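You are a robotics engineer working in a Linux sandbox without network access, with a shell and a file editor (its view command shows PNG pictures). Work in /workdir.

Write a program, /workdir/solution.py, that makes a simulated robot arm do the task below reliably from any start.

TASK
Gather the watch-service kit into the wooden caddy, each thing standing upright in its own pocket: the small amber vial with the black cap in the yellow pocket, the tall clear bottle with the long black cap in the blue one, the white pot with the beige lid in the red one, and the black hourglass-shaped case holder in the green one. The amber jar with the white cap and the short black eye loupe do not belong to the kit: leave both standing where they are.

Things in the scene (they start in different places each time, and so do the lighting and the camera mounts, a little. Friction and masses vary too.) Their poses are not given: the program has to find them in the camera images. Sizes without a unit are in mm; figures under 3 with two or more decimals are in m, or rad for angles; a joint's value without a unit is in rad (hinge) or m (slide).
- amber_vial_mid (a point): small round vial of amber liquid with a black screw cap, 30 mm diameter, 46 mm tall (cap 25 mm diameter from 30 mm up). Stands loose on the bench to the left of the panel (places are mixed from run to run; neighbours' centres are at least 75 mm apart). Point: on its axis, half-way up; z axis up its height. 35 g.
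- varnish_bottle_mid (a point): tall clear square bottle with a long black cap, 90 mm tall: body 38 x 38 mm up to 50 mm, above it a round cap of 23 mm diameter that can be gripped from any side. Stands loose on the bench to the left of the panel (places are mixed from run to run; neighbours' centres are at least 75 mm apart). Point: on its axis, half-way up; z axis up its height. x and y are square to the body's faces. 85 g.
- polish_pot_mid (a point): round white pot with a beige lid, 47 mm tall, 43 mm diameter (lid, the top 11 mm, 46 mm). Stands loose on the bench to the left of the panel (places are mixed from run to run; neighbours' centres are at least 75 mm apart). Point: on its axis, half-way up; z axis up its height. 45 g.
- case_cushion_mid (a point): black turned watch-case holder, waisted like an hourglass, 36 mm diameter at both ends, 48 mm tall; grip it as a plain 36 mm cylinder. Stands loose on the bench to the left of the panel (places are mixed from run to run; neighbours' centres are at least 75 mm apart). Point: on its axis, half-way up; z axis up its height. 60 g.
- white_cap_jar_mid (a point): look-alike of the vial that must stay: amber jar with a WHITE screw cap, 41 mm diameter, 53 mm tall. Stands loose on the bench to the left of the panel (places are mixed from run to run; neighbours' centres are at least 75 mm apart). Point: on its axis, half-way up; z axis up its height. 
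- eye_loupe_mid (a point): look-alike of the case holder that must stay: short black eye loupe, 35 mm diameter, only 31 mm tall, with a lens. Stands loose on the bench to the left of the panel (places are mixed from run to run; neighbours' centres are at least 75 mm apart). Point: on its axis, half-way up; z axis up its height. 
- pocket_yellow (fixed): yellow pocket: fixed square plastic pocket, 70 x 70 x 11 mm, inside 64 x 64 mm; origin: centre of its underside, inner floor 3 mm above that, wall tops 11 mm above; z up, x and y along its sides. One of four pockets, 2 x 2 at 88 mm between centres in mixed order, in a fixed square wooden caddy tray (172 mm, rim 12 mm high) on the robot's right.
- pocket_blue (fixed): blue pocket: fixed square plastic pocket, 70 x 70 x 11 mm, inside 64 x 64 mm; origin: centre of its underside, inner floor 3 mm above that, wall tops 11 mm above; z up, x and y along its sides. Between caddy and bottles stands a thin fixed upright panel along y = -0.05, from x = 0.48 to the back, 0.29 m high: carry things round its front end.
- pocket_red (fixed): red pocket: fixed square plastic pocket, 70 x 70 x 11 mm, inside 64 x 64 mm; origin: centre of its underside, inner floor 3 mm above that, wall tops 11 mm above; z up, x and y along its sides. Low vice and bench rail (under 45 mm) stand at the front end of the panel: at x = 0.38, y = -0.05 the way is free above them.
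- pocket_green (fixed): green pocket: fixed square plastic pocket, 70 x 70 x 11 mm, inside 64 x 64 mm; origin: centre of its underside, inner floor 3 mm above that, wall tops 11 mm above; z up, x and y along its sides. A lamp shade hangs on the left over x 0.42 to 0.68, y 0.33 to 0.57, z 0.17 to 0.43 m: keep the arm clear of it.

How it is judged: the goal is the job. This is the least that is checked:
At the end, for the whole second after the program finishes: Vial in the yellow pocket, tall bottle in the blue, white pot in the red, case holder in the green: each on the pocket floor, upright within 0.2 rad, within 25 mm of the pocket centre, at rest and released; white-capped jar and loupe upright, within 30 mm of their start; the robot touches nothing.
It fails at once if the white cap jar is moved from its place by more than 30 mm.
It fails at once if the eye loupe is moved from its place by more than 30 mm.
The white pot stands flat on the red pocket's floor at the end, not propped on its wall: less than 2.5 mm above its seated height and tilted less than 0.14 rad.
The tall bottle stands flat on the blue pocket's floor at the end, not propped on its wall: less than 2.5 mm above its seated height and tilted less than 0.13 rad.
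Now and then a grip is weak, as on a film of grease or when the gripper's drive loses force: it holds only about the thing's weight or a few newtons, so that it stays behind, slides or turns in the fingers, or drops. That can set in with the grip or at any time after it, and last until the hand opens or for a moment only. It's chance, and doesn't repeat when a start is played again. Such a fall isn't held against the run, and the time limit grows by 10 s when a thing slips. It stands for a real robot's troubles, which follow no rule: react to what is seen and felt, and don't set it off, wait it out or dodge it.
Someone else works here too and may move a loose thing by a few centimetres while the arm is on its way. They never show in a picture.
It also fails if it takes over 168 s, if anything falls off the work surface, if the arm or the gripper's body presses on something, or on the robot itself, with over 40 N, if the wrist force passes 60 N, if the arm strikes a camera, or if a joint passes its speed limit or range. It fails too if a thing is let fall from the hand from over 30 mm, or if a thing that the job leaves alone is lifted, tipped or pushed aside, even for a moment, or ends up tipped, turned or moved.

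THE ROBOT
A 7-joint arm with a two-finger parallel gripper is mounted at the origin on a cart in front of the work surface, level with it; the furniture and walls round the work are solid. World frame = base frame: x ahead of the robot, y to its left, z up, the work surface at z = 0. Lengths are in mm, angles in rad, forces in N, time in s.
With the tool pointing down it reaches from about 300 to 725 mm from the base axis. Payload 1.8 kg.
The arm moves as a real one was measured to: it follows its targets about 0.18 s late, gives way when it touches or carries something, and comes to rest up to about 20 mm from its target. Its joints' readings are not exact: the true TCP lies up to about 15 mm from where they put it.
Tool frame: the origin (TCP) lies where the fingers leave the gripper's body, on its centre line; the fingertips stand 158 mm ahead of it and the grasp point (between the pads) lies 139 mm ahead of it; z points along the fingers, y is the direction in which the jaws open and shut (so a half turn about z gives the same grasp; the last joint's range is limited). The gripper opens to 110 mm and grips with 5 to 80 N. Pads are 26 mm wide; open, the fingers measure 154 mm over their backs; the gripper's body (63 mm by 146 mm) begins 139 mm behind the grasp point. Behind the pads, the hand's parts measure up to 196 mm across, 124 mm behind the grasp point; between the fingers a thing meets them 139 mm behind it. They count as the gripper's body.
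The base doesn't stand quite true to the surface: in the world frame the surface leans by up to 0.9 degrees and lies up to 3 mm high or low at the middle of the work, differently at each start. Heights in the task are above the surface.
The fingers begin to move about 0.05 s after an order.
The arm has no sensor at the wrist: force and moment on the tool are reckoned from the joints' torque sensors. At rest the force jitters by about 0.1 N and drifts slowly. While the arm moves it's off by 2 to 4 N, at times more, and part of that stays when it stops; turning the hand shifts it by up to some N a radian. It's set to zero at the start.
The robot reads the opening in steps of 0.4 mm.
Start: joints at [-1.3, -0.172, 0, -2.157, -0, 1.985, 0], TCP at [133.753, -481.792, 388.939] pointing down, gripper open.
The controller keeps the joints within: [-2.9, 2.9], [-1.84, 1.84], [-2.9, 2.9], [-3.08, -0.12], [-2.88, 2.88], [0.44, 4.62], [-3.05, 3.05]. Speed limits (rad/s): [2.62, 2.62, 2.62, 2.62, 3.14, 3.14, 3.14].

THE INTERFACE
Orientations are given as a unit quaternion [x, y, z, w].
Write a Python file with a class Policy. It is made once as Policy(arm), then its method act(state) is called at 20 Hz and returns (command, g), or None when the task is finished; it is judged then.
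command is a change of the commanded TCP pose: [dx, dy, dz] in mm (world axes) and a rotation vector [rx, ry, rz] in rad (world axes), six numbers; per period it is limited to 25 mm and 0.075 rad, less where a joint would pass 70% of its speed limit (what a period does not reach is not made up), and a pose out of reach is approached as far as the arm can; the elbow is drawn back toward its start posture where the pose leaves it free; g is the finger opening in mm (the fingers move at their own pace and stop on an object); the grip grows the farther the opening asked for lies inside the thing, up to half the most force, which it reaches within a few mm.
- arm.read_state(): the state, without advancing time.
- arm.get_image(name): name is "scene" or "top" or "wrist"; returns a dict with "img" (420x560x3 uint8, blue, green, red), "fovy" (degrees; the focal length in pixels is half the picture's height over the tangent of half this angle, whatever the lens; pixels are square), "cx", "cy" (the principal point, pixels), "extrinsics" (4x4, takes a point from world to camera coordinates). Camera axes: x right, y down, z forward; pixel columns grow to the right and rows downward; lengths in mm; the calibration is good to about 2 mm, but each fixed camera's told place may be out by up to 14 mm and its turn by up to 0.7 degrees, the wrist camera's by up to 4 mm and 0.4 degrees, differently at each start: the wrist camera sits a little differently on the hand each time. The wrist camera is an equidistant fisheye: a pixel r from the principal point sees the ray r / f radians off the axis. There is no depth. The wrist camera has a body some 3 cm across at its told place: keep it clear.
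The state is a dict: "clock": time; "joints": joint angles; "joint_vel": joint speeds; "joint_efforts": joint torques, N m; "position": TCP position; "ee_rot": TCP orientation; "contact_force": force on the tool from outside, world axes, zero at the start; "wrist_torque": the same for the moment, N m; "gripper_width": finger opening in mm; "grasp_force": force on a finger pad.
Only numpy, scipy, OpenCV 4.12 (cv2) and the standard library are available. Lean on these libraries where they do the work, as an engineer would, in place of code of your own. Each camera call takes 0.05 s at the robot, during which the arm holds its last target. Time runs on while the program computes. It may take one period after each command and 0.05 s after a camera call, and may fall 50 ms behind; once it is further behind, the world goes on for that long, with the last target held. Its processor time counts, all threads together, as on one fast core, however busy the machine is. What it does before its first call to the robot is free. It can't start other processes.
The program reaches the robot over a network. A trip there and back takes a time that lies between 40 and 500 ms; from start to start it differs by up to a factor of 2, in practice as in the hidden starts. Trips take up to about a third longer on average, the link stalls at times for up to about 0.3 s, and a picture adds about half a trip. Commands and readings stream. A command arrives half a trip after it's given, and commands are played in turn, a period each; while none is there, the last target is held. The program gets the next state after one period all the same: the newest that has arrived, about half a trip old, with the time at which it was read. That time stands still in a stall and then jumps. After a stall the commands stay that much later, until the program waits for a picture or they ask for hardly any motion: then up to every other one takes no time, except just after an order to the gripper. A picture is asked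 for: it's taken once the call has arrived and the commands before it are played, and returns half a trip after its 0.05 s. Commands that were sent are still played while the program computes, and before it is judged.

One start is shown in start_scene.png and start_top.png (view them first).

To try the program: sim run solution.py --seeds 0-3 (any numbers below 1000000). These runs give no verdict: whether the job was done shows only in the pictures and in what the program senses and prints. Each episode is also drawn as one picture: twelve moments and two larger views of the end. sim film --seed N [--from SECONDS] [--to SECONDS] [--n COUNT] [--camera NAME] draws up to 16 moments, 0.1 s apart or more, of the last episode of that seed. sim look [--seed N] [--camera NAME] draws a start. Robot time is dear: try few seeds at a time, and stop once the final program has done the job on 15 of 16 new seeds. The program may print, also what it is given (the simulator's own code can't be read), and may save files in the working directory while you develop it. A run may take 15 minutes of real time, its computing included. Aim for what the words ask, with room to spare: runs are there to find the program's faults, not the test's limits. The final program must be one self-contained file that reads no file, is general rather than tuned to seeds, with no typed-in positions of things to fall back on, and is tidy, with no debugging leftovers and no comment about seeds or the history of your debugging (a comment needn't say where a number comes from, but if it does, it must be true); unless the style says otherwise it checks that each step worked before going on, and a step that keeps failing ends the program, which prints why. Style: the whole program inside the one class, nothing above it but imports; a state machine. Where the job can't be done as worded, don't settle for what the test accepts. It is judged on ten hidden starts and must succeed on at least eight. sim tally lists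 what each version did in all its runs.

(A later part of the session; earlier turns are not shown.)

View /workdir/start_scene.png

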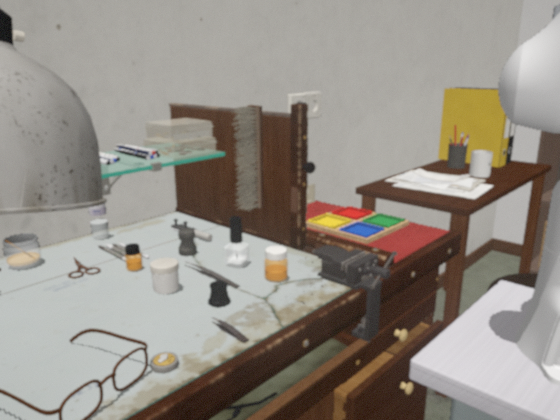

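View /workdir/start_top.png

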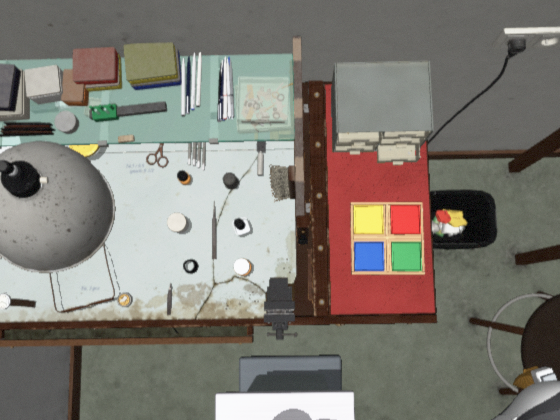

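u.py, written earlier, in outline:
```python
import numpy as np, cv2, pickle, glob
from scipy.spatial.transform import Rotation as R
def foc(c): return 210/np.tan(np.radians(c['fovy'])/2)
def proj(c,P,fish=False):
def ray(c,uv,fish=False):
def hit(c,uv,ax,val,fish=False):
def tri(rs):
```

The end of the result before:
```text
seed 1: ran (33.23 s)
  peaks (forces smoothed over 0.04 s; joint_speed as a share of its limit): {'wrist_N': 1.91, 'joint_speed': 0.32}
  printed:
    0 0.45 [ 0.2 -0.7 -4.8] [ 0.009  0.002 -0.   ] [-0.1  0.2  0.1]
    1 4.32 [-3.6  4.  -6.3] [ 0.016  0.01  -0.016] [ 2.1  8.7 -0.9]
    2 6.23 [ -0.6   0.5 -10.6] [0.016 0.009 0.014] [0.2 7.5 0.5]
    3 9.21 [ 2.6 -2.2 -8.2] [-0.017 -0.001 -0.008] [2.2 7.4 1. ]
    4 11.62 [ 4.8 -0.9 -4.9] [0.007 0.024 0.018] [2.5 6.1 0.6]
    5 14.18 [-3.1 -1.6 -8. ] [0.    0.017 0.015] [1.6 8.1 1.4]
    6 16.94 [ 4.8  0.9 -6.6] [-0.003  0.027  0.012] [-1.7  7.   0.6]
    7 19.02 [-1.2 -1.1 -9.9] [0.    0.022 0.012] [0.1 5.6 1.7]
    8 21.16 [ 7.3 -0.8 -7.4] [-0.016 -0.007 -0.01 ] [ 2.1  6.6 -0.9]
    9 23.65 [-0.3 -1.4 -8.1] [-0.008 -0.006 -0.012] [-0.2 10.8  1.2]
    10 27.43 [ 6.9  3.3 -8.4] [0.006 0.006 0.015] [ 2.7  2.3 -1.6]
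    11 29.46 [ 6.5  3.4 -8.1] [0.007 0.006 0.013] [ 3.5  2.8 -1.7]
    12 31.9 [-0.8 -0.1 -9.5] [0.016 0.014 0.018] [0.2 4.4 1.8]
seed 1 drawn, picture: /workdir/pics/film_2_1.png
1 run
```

```bash
cd /workdir; cat >> u.py <<'E'
def sheet(ims,n,name='a.png',s=1):
    ims=[cv2.resize(i,None,fx=s,fy=s,interpolation=cv2.INTER_CUBIC if s>=1 else cv2.INTER_AREA) for i in ims]
    while len(ims)%n: ims.append(ims[0]*0)
    cv2.imwrite(name,np.vstack([np.hstack(ims[i:i+n]) for i in range(0,len(ims),n)]))
def pose(st):
    T=np.eye(4);T[:3,:3]=R.from_quat(st['ee_rot']).as_matrix();T[:3,3]=st['position'];return T
def fk(q):
    T=np.eye(4)
    for (a,d,al),t in zip([(0,333,0),(0,0,-1),(0,316,1),(82.5,0,1),(-82.5,384,-1),(0,0,1),(88,0,1)],q):
        al*=np.pi/2;ca,sa,c,s=np.cos(al),np.sin(al),np.cos(t),np.sin(t)
        T=T@np.array([[c,-s,0,a],[s*ca,c*ca,-sa,-d*sa],[s*sa,c*sa,ca,d*ca],[0,0,0,1]])
    return T
E
python3 -c "
from u import *
log,pics=pickle.load(open(glob.glob('d/p1*')[0],'rb'))
sheet([p['wrist']['img'] for p in pics[1:]],3)
sheet([p['scene']['img'] for p in pics[6:]]+[pics[6]['top']['img']],3,'b.png')
for p in pics:
  st=p['st'];M=np.linalg.inv(pose(st))@np.linalg.inv(p['wrist']['extrinsics']);print(M[:3,3],R.from_matrix(M[:3,:3]).as_rotvec(),st['joints'],st['gripper_width'])
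print(np.linalg.inv(fk(st['joints']))@pose(st))
for st,p,q,g in log[150:215]: print(round(st['clock'],3),p,st['position'],st['contact_force'])
"
```

View /workdir/a.png

View /workdir/b.png

```text
[ 71.033 -15.262 -64.417] [-0.169 -0.17   1.564] [-1.3   -0.162  0.    -2.156  0.     1.985 -0.   ] 110.376
[ 71.049 -15.276 -64.393] [-0.169 -0.17   1.564] [-0.656 -0.041  0.183 -2.178  0.02   2.121 -0.468] 109.99800000000002
[ 71.041 -15.271 -64.48 ] [-0.168 -0.17   1.564] [-0.554  0.192  0.107 -2.175 -0.014  2.351 -0.453] 109.99800000000002
[ 71.032 -15.257 -64.41 ] [-0.169 -0.17   1.564] [-0.507 -0.075  0.045 -1.788 -0.011  1.722 -0.453] 109.99800000000002
[ 71.068 -15.257 -64.341] [-0.17  -0.169  1.563] [-0.254 -0.323  0.123 -2.113  0.099  2.062 -0.184] 109.99800000000002
[ 71.017 -15.296 -64.454] [-0.169 -0.17   1.564] [ 0.066 -0.285  0.235 -2.079 -0.015  2.074  0.292] 109.99800000000002
[ 71.016 -15.246 -64.255] [-0.169 -0.17   1.564] [ 0.206 -0.368  0.153 -2.601 -0.064  2.492  0.39 ] 109.99800000000002
[ 71.049 -15.195 -64.402] [-0.169 -0.17   1.564] [ 0.212 -0.038  0.093 -2.357 -0.142  2.582  0.403] 109.99800000000002
[ 71.03  -15.261 -64.413] [-0.169 -0.17   1.564] [ 0.222 -0.225  0.01  -2.531 -0.02   2.309  0.256] 109.99800000000002
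[ 71.024 -15.187 -64.373] [-0.169 -0.169  1.564] [ 0.461 -0.225  0.064 -2.532  0.005  2.309 -0.168] 60.102000000000004
[ 71.178 -15.356 -64.523] [-0.167 -0.167  1.563] [ 0.453 -0.33   0.132 -2.634  0.068  2.303  1.318] 0.378
[ 71.047 -15.281 -64.4  ] [-0.169 -0.17   1.564] [ 0.507 -0.33   0.077 -2.635  0.046  2.303  1.336] 109.99800000000002
[ 71.138 -15.257 -64.349] [-0.169 -0.17   1.564] [ 0.371 -0.072  0.124 -2.26  -0.571  2.153  1.803] 109.99800000000002
[[  1.    0.   -0.   -0. ]
 [ -0.    1.   -0.   -0. ]
 [  0.    0.    1.  190.5]
 [  0.    0.    0.    1. ]]
8.283 [ 480. -240.  500.] [ 482.698 -242.45   491.867] [2.61  7.704 0.634]
8.342 [ 480. -240.  500.] [ 482.632 -242.368  491.822] [2.87  7.392 0.815]
8.383 [ 480. -240.  500.] [ 482.609 -242.324  491.803] [2.621 7.483 0.843]
8.442 [ 480. -240.  500.] [ 482.608 -242.28   491.796] [2.528 7.548 0.484]
8.492 [ 480. -240.  500.] [ 482.603 -242.256  491.792] [2.483 7.514 0.931]
8.542 [ 480. -240.  500.] [ 482.601 -242.24   491.784] [2.39  7.523 0.728]
8.583 [ 480. -240.  500.] [ 482.602 -242.234  491.79 ] [2.392 7.483 0.868]
8.633 [ 480. -240.  500.] [ 482.594 -242.234  491.788] [2.28  7.602 0.924]
8.692 [ 480. -240.  500.] [ 482.591 -242.235  491.788] [2.278 7.505 0.852]
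8.742 [ 480. -240.  500.] [ 482.59  -242.237  491.788] [2.355 7.535 0.886]
8.792 [ 480. -240.  500.] [ 482.585 -242.239  491.791] [2.298 7.7   0.891]
8.833 [ 480. -240.  500.] [ 482.588 -242.237  491.792] [2.191 7.582 0.979]
8.892 [ 480. -240.  500.] [ 482.589 -242.235  491.792] [2.251 7.577 1.046]
8.942 [ 480. -240.  500.] [ 482.59  -242.228  491.793] [2.151 7.54  0.947]
8.992 [ 480. -240.  500.] [ 482.591 -242.228  491.793] [2.15  7.691 0.908]
9.042 [ 480.093 -239.115  500.   ] [ 482.591 -242.226  491.793] [2.193 7.568 0.794]
9.25 [ 480.371 -236.477  500.   ] [ 482.602 -242.205  491.8  ] [2.294 7.476 1.036]
9.308 [ 480.828 -232.135  500.   ] [ 482.601 -242.203  491.801] [2.214 7.584 0.962]
9.358 [ 481.456 -226.17   500.   ] [ 482.605 -242.198  491.8  ] [2.183 7.512 1.012]
9.408 [ 482.243 -218.693  500.   ] [ 482.624 -242.159  491.801] [2.143 7.493 0.894]
9.458 [ 483.174 -209.843  500.   ] [ 482.757 -241.89   491.799] [2.308 6.96  0.988]
9.508 [ 484.233 -199.785  500.   ] [ 483.184 -241.038  491.796] [2.284 6.66  1.501]
9.558 [ 485.399 -188.706  500.   ] [ 484.05  -239.286  491.795] [2.005 6.631 1.076]
9.608 [ 486.651 -176.814  500.   ] [ 485.414 -236.383  491.921] [1.849 6.406 1.463]
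9.65 [ 487.965 -164.328  500.   ] [ 486.777 -232.889  492.163] [2.665 5.783 1.502]
9.7 [ 489.318 -151.483  500.   ] [ 488.723 -227.325  492.506] [2.315 6.731 0.963]
9.758 [ 490.682 -138.517  500.   ] [ 491.682 -218.867  492.954] [1.118 5.394 0.421]
9.808 [ 492.035 -125.672  500.   ] [ 494.562 -209.759  493.321] [0.812 5.318 0.817]
9.858 [ 493.349 -113.186  500.   ] [ 497.493 -198.965  493.694] [ 1.869  4.767 -1.394]
9.908 [ 494.601 -101.294  500.   ] [ 500.281 -186.706  494.096] [0.437 6.005 0.616]
9.958 [495.767 -90.215 500.   ] [ 502.792 -173.304  494.539] [ 2.469  4.553 -1.444]
10.0 [496.826 -80.157 500.   ] [ 504.598 -161.566  494.937] [2.657 6.911 0.344]
10.058 [497.757 -71.307 500.   ] [ 506.635 -144.739  495.513] [2.487 7.71  0.768]
10.108 [498.544 -63.83  500.   ] [ 507.905 -130.397  495.971] [1.197 6.806 1.512]
10.158 [499.172 -57.865 500.   ] [ 508.749 -116.532  496.349] [2.068 5.885 1.264]
10.208 [499.629 -53.523 500.   ] [ 509.219 -103.449  496.628] [ 2.058  5.734 -0.949]
10.258 [499.907 -50.885 500.   ] [509.373 -91.43  496.787] [1.331 7.427 1.759]
10.308 [500. -50. 500.] [509.271 -80.7   496.819] [1.944 8.621 0.984]
10.358 [500. -50. 500.] [508.973 -71.427 496.739] [1.949 7.674 0.806]
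10.408 [500. -50. 500.] [508.525 -63.76  496.562] [1.325 7.188 1.516]
10.458 [500. -50. 500.] [507.962 -57.798 496.323] [2.373 8.865 1.993]
10.5 [500. -50. 500.] [507.417 -54.191 496.095] [ 2.466 10.004  2.15 ]
10.558 [500. -50. 500.] [506.607 -51.119 495.76 ] [0.954 8.929 0.868]
10.608 [500. -50. 500.] [506.003 -50.035 495.496] [1.996 8.216 0.166]
10.658 [500. -50. 500.] [505.591 -49.915 495.274] [1.681 7.655 0.597]
10.708 [500. -50. 500.] [505.393 -50.312 495.073] [1.636 7.443 0.431]
10.75 [500. -50. 500.] [505.341 -50.834 494.935] [2.103 6.965 0.582]
10.808 [500. -50. 500.] [505.246 -51.6   494.792] [2.355 6.904 0.909]
10.85 [500. -50. 500.] [505.169 -52.044 494.75 ] [2.533 7.559 1.07 ]
10.908 [500. -50. 500.] [505.08  -52.444 494.742] [2.674 7.48  1.036]
10.958 [500. -50. 500.] [505.027 -52.581 494.779] [2.644 7.482 0.783]
11.008 [500. -50. 500.] [504.996 -52.561 494.832] [2.874 7.534 0.946]
11.05 [500. -50. 500.] [504.983 -52.452 494.876] [2.971 7.881 0.834]
11.108 [500. -50. 500.] [504.976 -52.225 494.926] [2.652 7.893 0.262]
11.15 [500. -50. 500.] [504.973 -52.034 494.965] [2.742 7.283 0.263]
11.208 [500. -50. 500.] [504.969 -51.785 495.   ] [2.368 6.947 0.721]
11.258 [500. -50. 500.] [504.961 -51.591 495.016] [2.18  6.616 0.531]
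11.3 [500. -50. 500.] [504.952 -51.459 495.028] [2.248 6.247 0.289]
11.35 [500. -50. 500.] [504.935 -51.33  495.041] [2.343 6.557 0.415]
11.408 [500. -50. 500.] [504.914 -51.216 495.05 ] [2.354 6.554 0.944]
11.458 [500.    -49.234 500.   ] [504.893 -51.139 495.063] [2.37  6.285 0.994]
11.675 [500.    -46.949 500.   ] [504.819 -50.855 495.111] [2.398 5.948 0.467]
11.717 [500.    -43.177 500.   ] [504.811 -50.825 495.117] [2.288 5.922 0.432]
11.775 [500.    -37.973 500.   ] [504.804 -50.807 495.115] [2.244 6.018 0.196]
11.825 [500.    -31.413 500.   ] [504.807 -50.738 495.111] [2.046 5.663 0.327]
```

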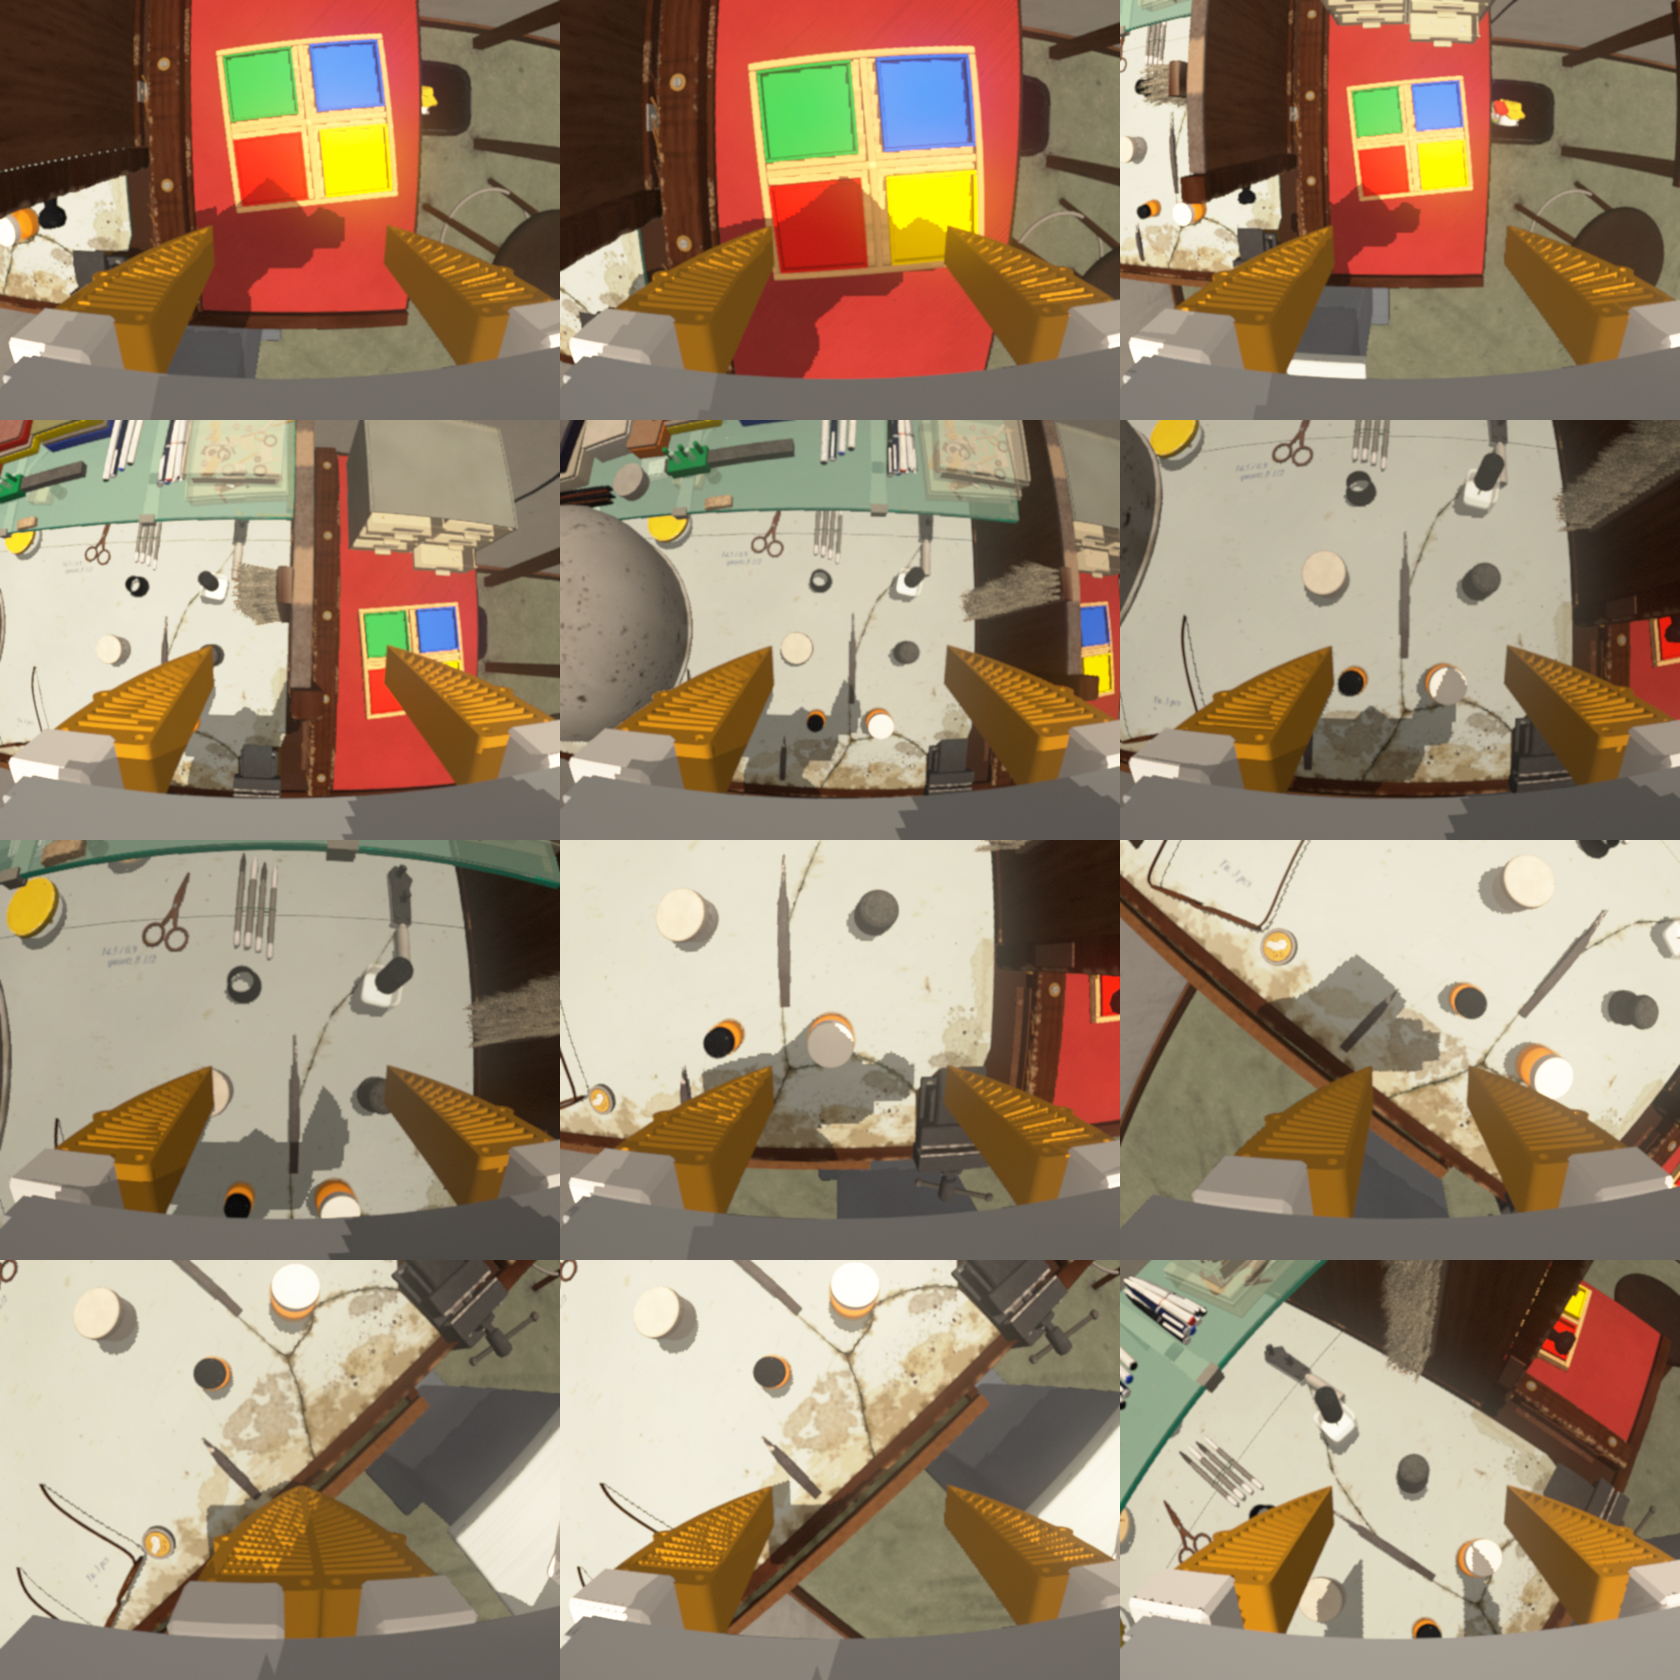

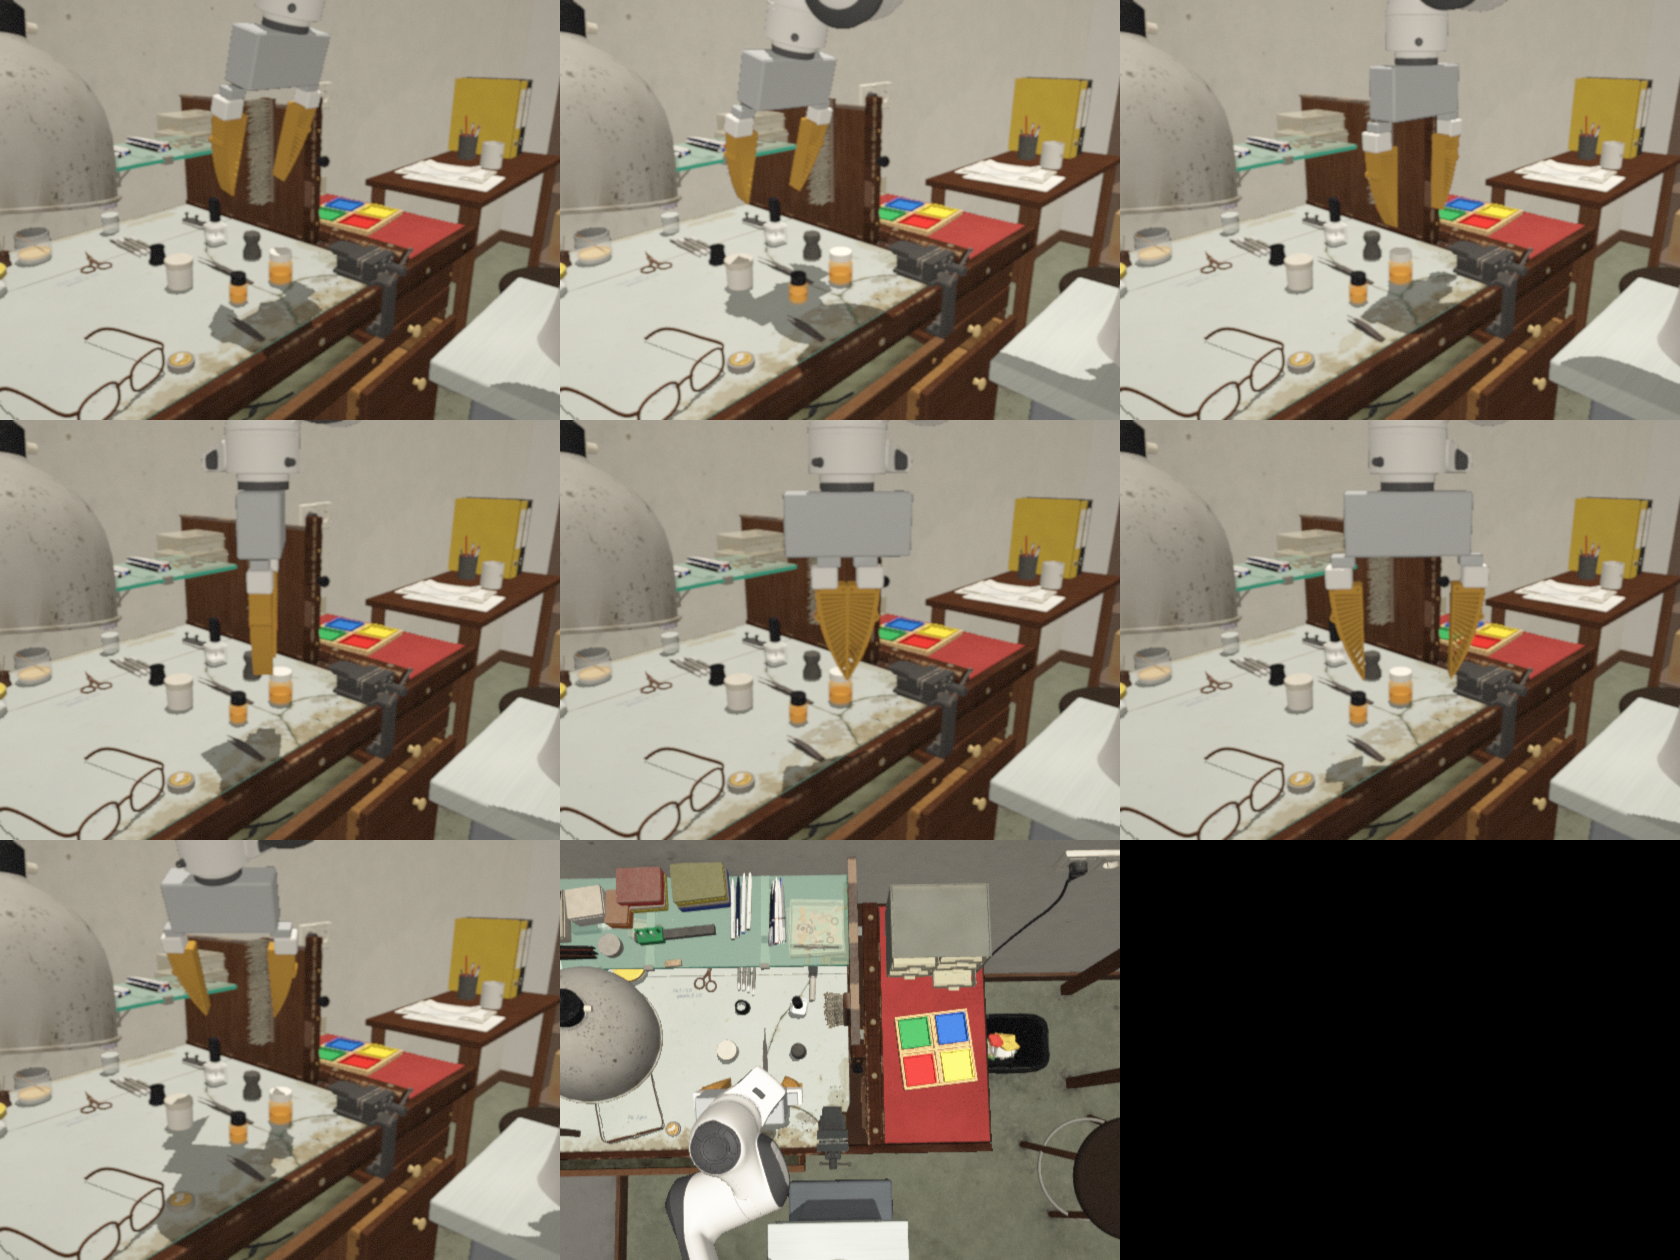

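```bash
cd /workdir; python3 -c "
from u import *
log,pics=pickle.load(open(glob.glob('d/p1*')[0],'rb'))
W=lambda i:pics[i]['wrist']
def t(n,l):
  P=tri([ray(W(i),(u,v),1) for i,u,v in l]);print(n,P,[np.round(proj(W(i),P,1)-(u,v)) for i,u,v in l])
t('clip',[(4,147,100),(5,318,89),(7,342,10),(12,92,122)])
t('brushbot',[(5,402,197),(6,443,108),(7,471,207)])
t('brushbotback',[(5,404,174),(6,438,78),(7,470,163)])
t('post',[(3,75,190),(4,302,278),(5,533,268)])
t('knob',[(1,53,213),(3,127,193),(4,311,302)])
t('drawer',[(3,322,42),(4,444,152)])
t('cab top front',[(4,372,88),(5,545,20)])
t('tweezer end',[(5,293,283),(6,284,237),(7,294,332),(8,225,166),(12,425,117),(9,402,174)])
t('crack',[(6,283,283),(8,224,227),(9,362,226),(10,289,95)])
t('vise corner',[(4,238,325),(5,375,327),(6,395,312),(8,362,222),(10,392,12)])
for uv in [(240,145),(240,203),(278,145),(278,203)]: print('brush top',hit(W(4),uv,2,280,1))
for uv in [(350,125),(475,130)]: print('cab foot',hit(W(4),uv,2,0,1))
print('cab top', hit(W(4),(372,88),0,700,1))
for uv in [(190,60),(190,200),(150,60),(150,200),(300,310),(420,150)]: print('mat/rail',hit(W(1),uv,2,0,1))
c=dict(W(1));c['extrinsics']=c['extrinsics']@pose(pics[1]['st'])
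print(proj(c,[[13,55,158],[13,-55,158],[-13,55,158],[-13,-55,158],[0,0,139],[13,55,40],[13,-55,40]],1))
o=dict(loupe=(625,210),bottle=(620,80),pot=(527,235),cush=(527,80),vial=(422,210),jar=(422,118))
ims=[]
for k,p in o.items():
  for i in (6,7,8,9,12,0):
    c=W(i) if i else pics[0]['scene'];u=proj(c,[*p,30],i>0);ims.append(cv2.getRectSubPix(c['img'],(90,90),tuple(np.clip(u,0,[559,419]))))
sheet(ims,6,s=3)
sheet([W(1)['img'][200:400,80:520],W(11)['img'][200:400,80:520]],1,'b.png',s=3)
"
```

View /workdir/a.png

View /workdir/b.png

```text
clip [713.634 135.222 162.971] [array([-1., -3.]), array([-3.,  1.]), array([ 0., -1.]), array([ 6., -3.])]
brushbot [594.386   5.476  77.218] [array([-1.,  2.]), array([-0.,  1.]), array([ 2., -5.])]
brushbotback [633.36   -2.353  62.19 ] [array([-2., -0.]), array([2., 1.]), array([ 0., -1.])]
post [513.897 -58.36  283.476] [array([-4., -3.]), array([8., 4.]), array([-4., -0.])]
knob [485.745 -68.104 182.301] [array([-0.,  5.]), array([0., 4.]), array([-0., -7.])]
drawer [ 682.488 -297.858   21.981] [array([ 0., -1.]), array([-0.,  1.])]
cab top front [698.154 -81.294 331.988] [array([-25., -52.]), array([17., 44.])]
tweezer end [489.517 156.988 247.01 ] [array([ 5., 14.]), array([ 18., -41.]), array([ 30., 109.]), array([-113.,    4.]), array([-89., 188.]), array([231.,  48.])]
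crack [411.976 159.882  13.801] [array([1., 6.]), array([1., 0.]), array([ 3., -5.]), array([-1.,  0.])]
vise corner [399.77   30.073   6.305] [array([0., 2.]), array([-6., -1.]), array([  4., -15.]), array([ 2., 13.]), array([4., 1.])]
brush top [623.98    0.055 280.   ]
brush top [576.214  -1.442 280.   ]
brush top [624.316 -31.155 280.   ]
brush top [576.755 -32.056 280.   ]
cab foot [ 726.26  -143.475    0.   ]
cab foot [ 733.513 -374.721    0.   ]
cab top [ 700.    -124.977  227.344]
mat/rail [ 610.555 -123.269    0.   ]
mat/rail [ 458.862 -117.672    0.   ]
mat/rail [614.944 -77.718   0.   ]
mat/rail [459.633 -70.472   0.   ]
mat/rail [ 325.022 -237.705    0.   ]
mat/rail [ 511.696 -369.551    0.   ]
[[389.389 221.84 ]
 [215.957 222.055]
 [386.259 260.064]
 [217.808 260.99 ]
 [305.678 252.087]
 [479.038 305.268]
 [158.711 311.831]]
```

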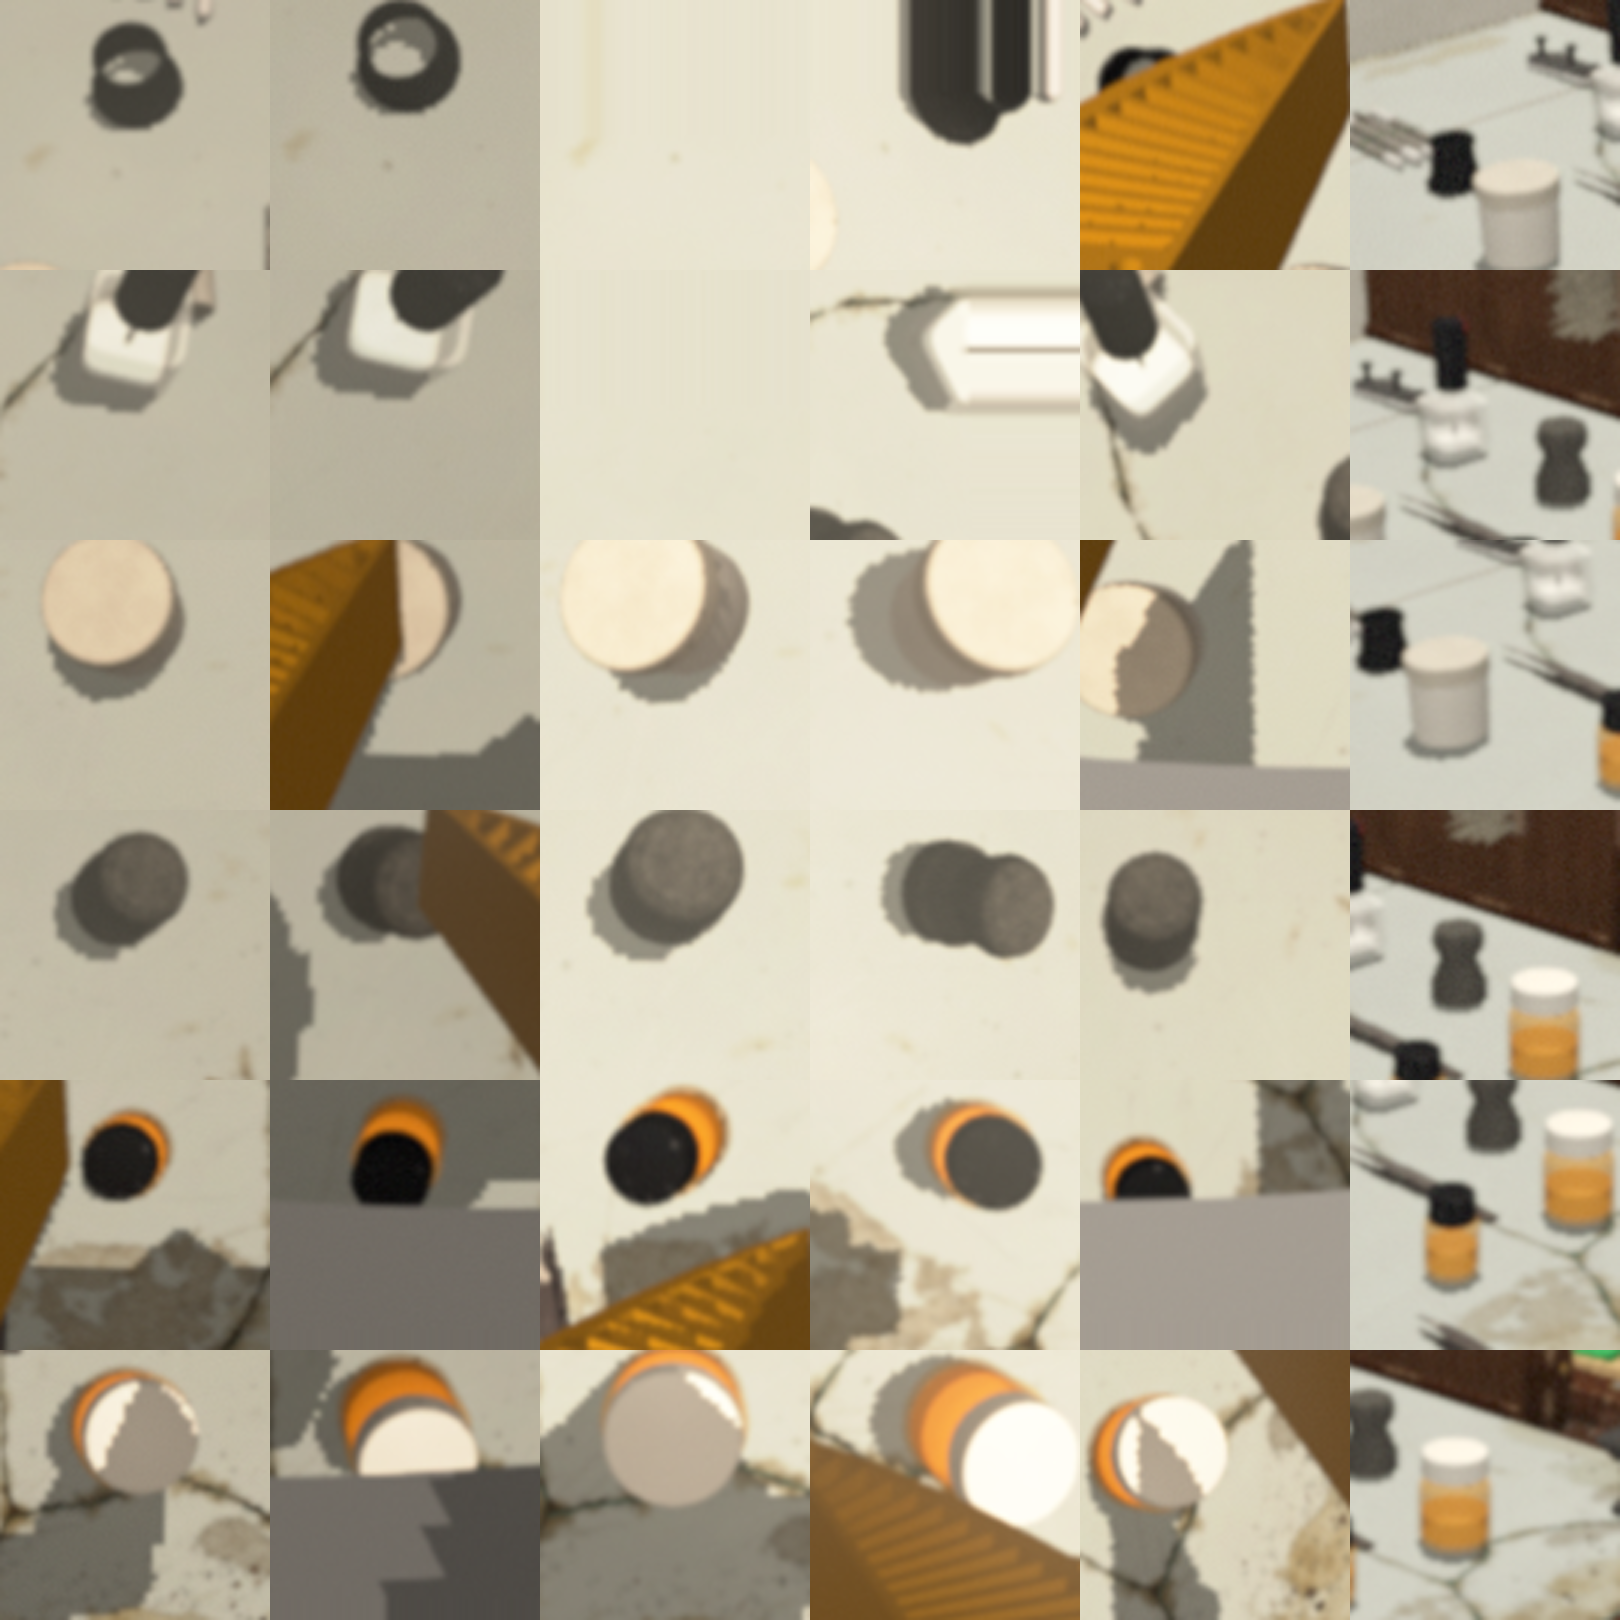

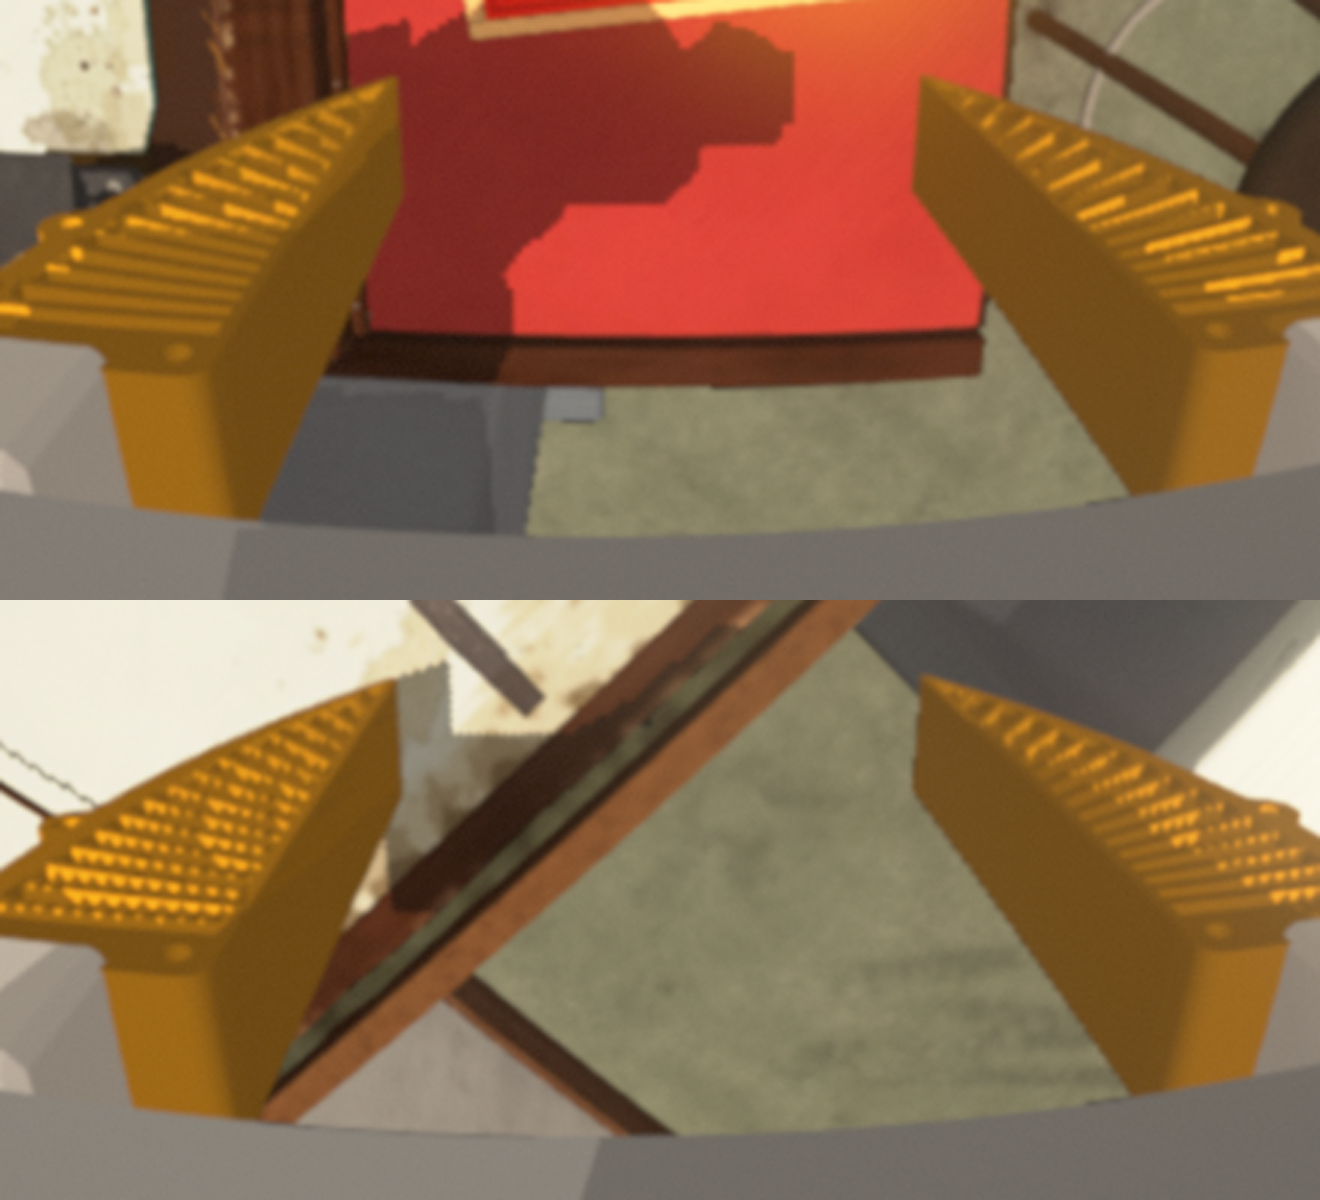

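```bash
cd /workdir; python3 -c "
from u import *
log,pics=pickle.load(open(glob.glob('d/p1*')[0],'rb'))
W=lambda i:pics[i]['wrist']
sheet([ortho(W(i),18,1,(430,650),(-350,-130),3.6) for i in (1,2)],2)
im=np.median([pics[i]['scene']['img'] for i in (0,6,9,10,11)],0).astype('u1')
sheet([im[190:310,135:305]],1,'b.png',s=9)
"
```

View /workdir/a.png

View /workdir/b.png

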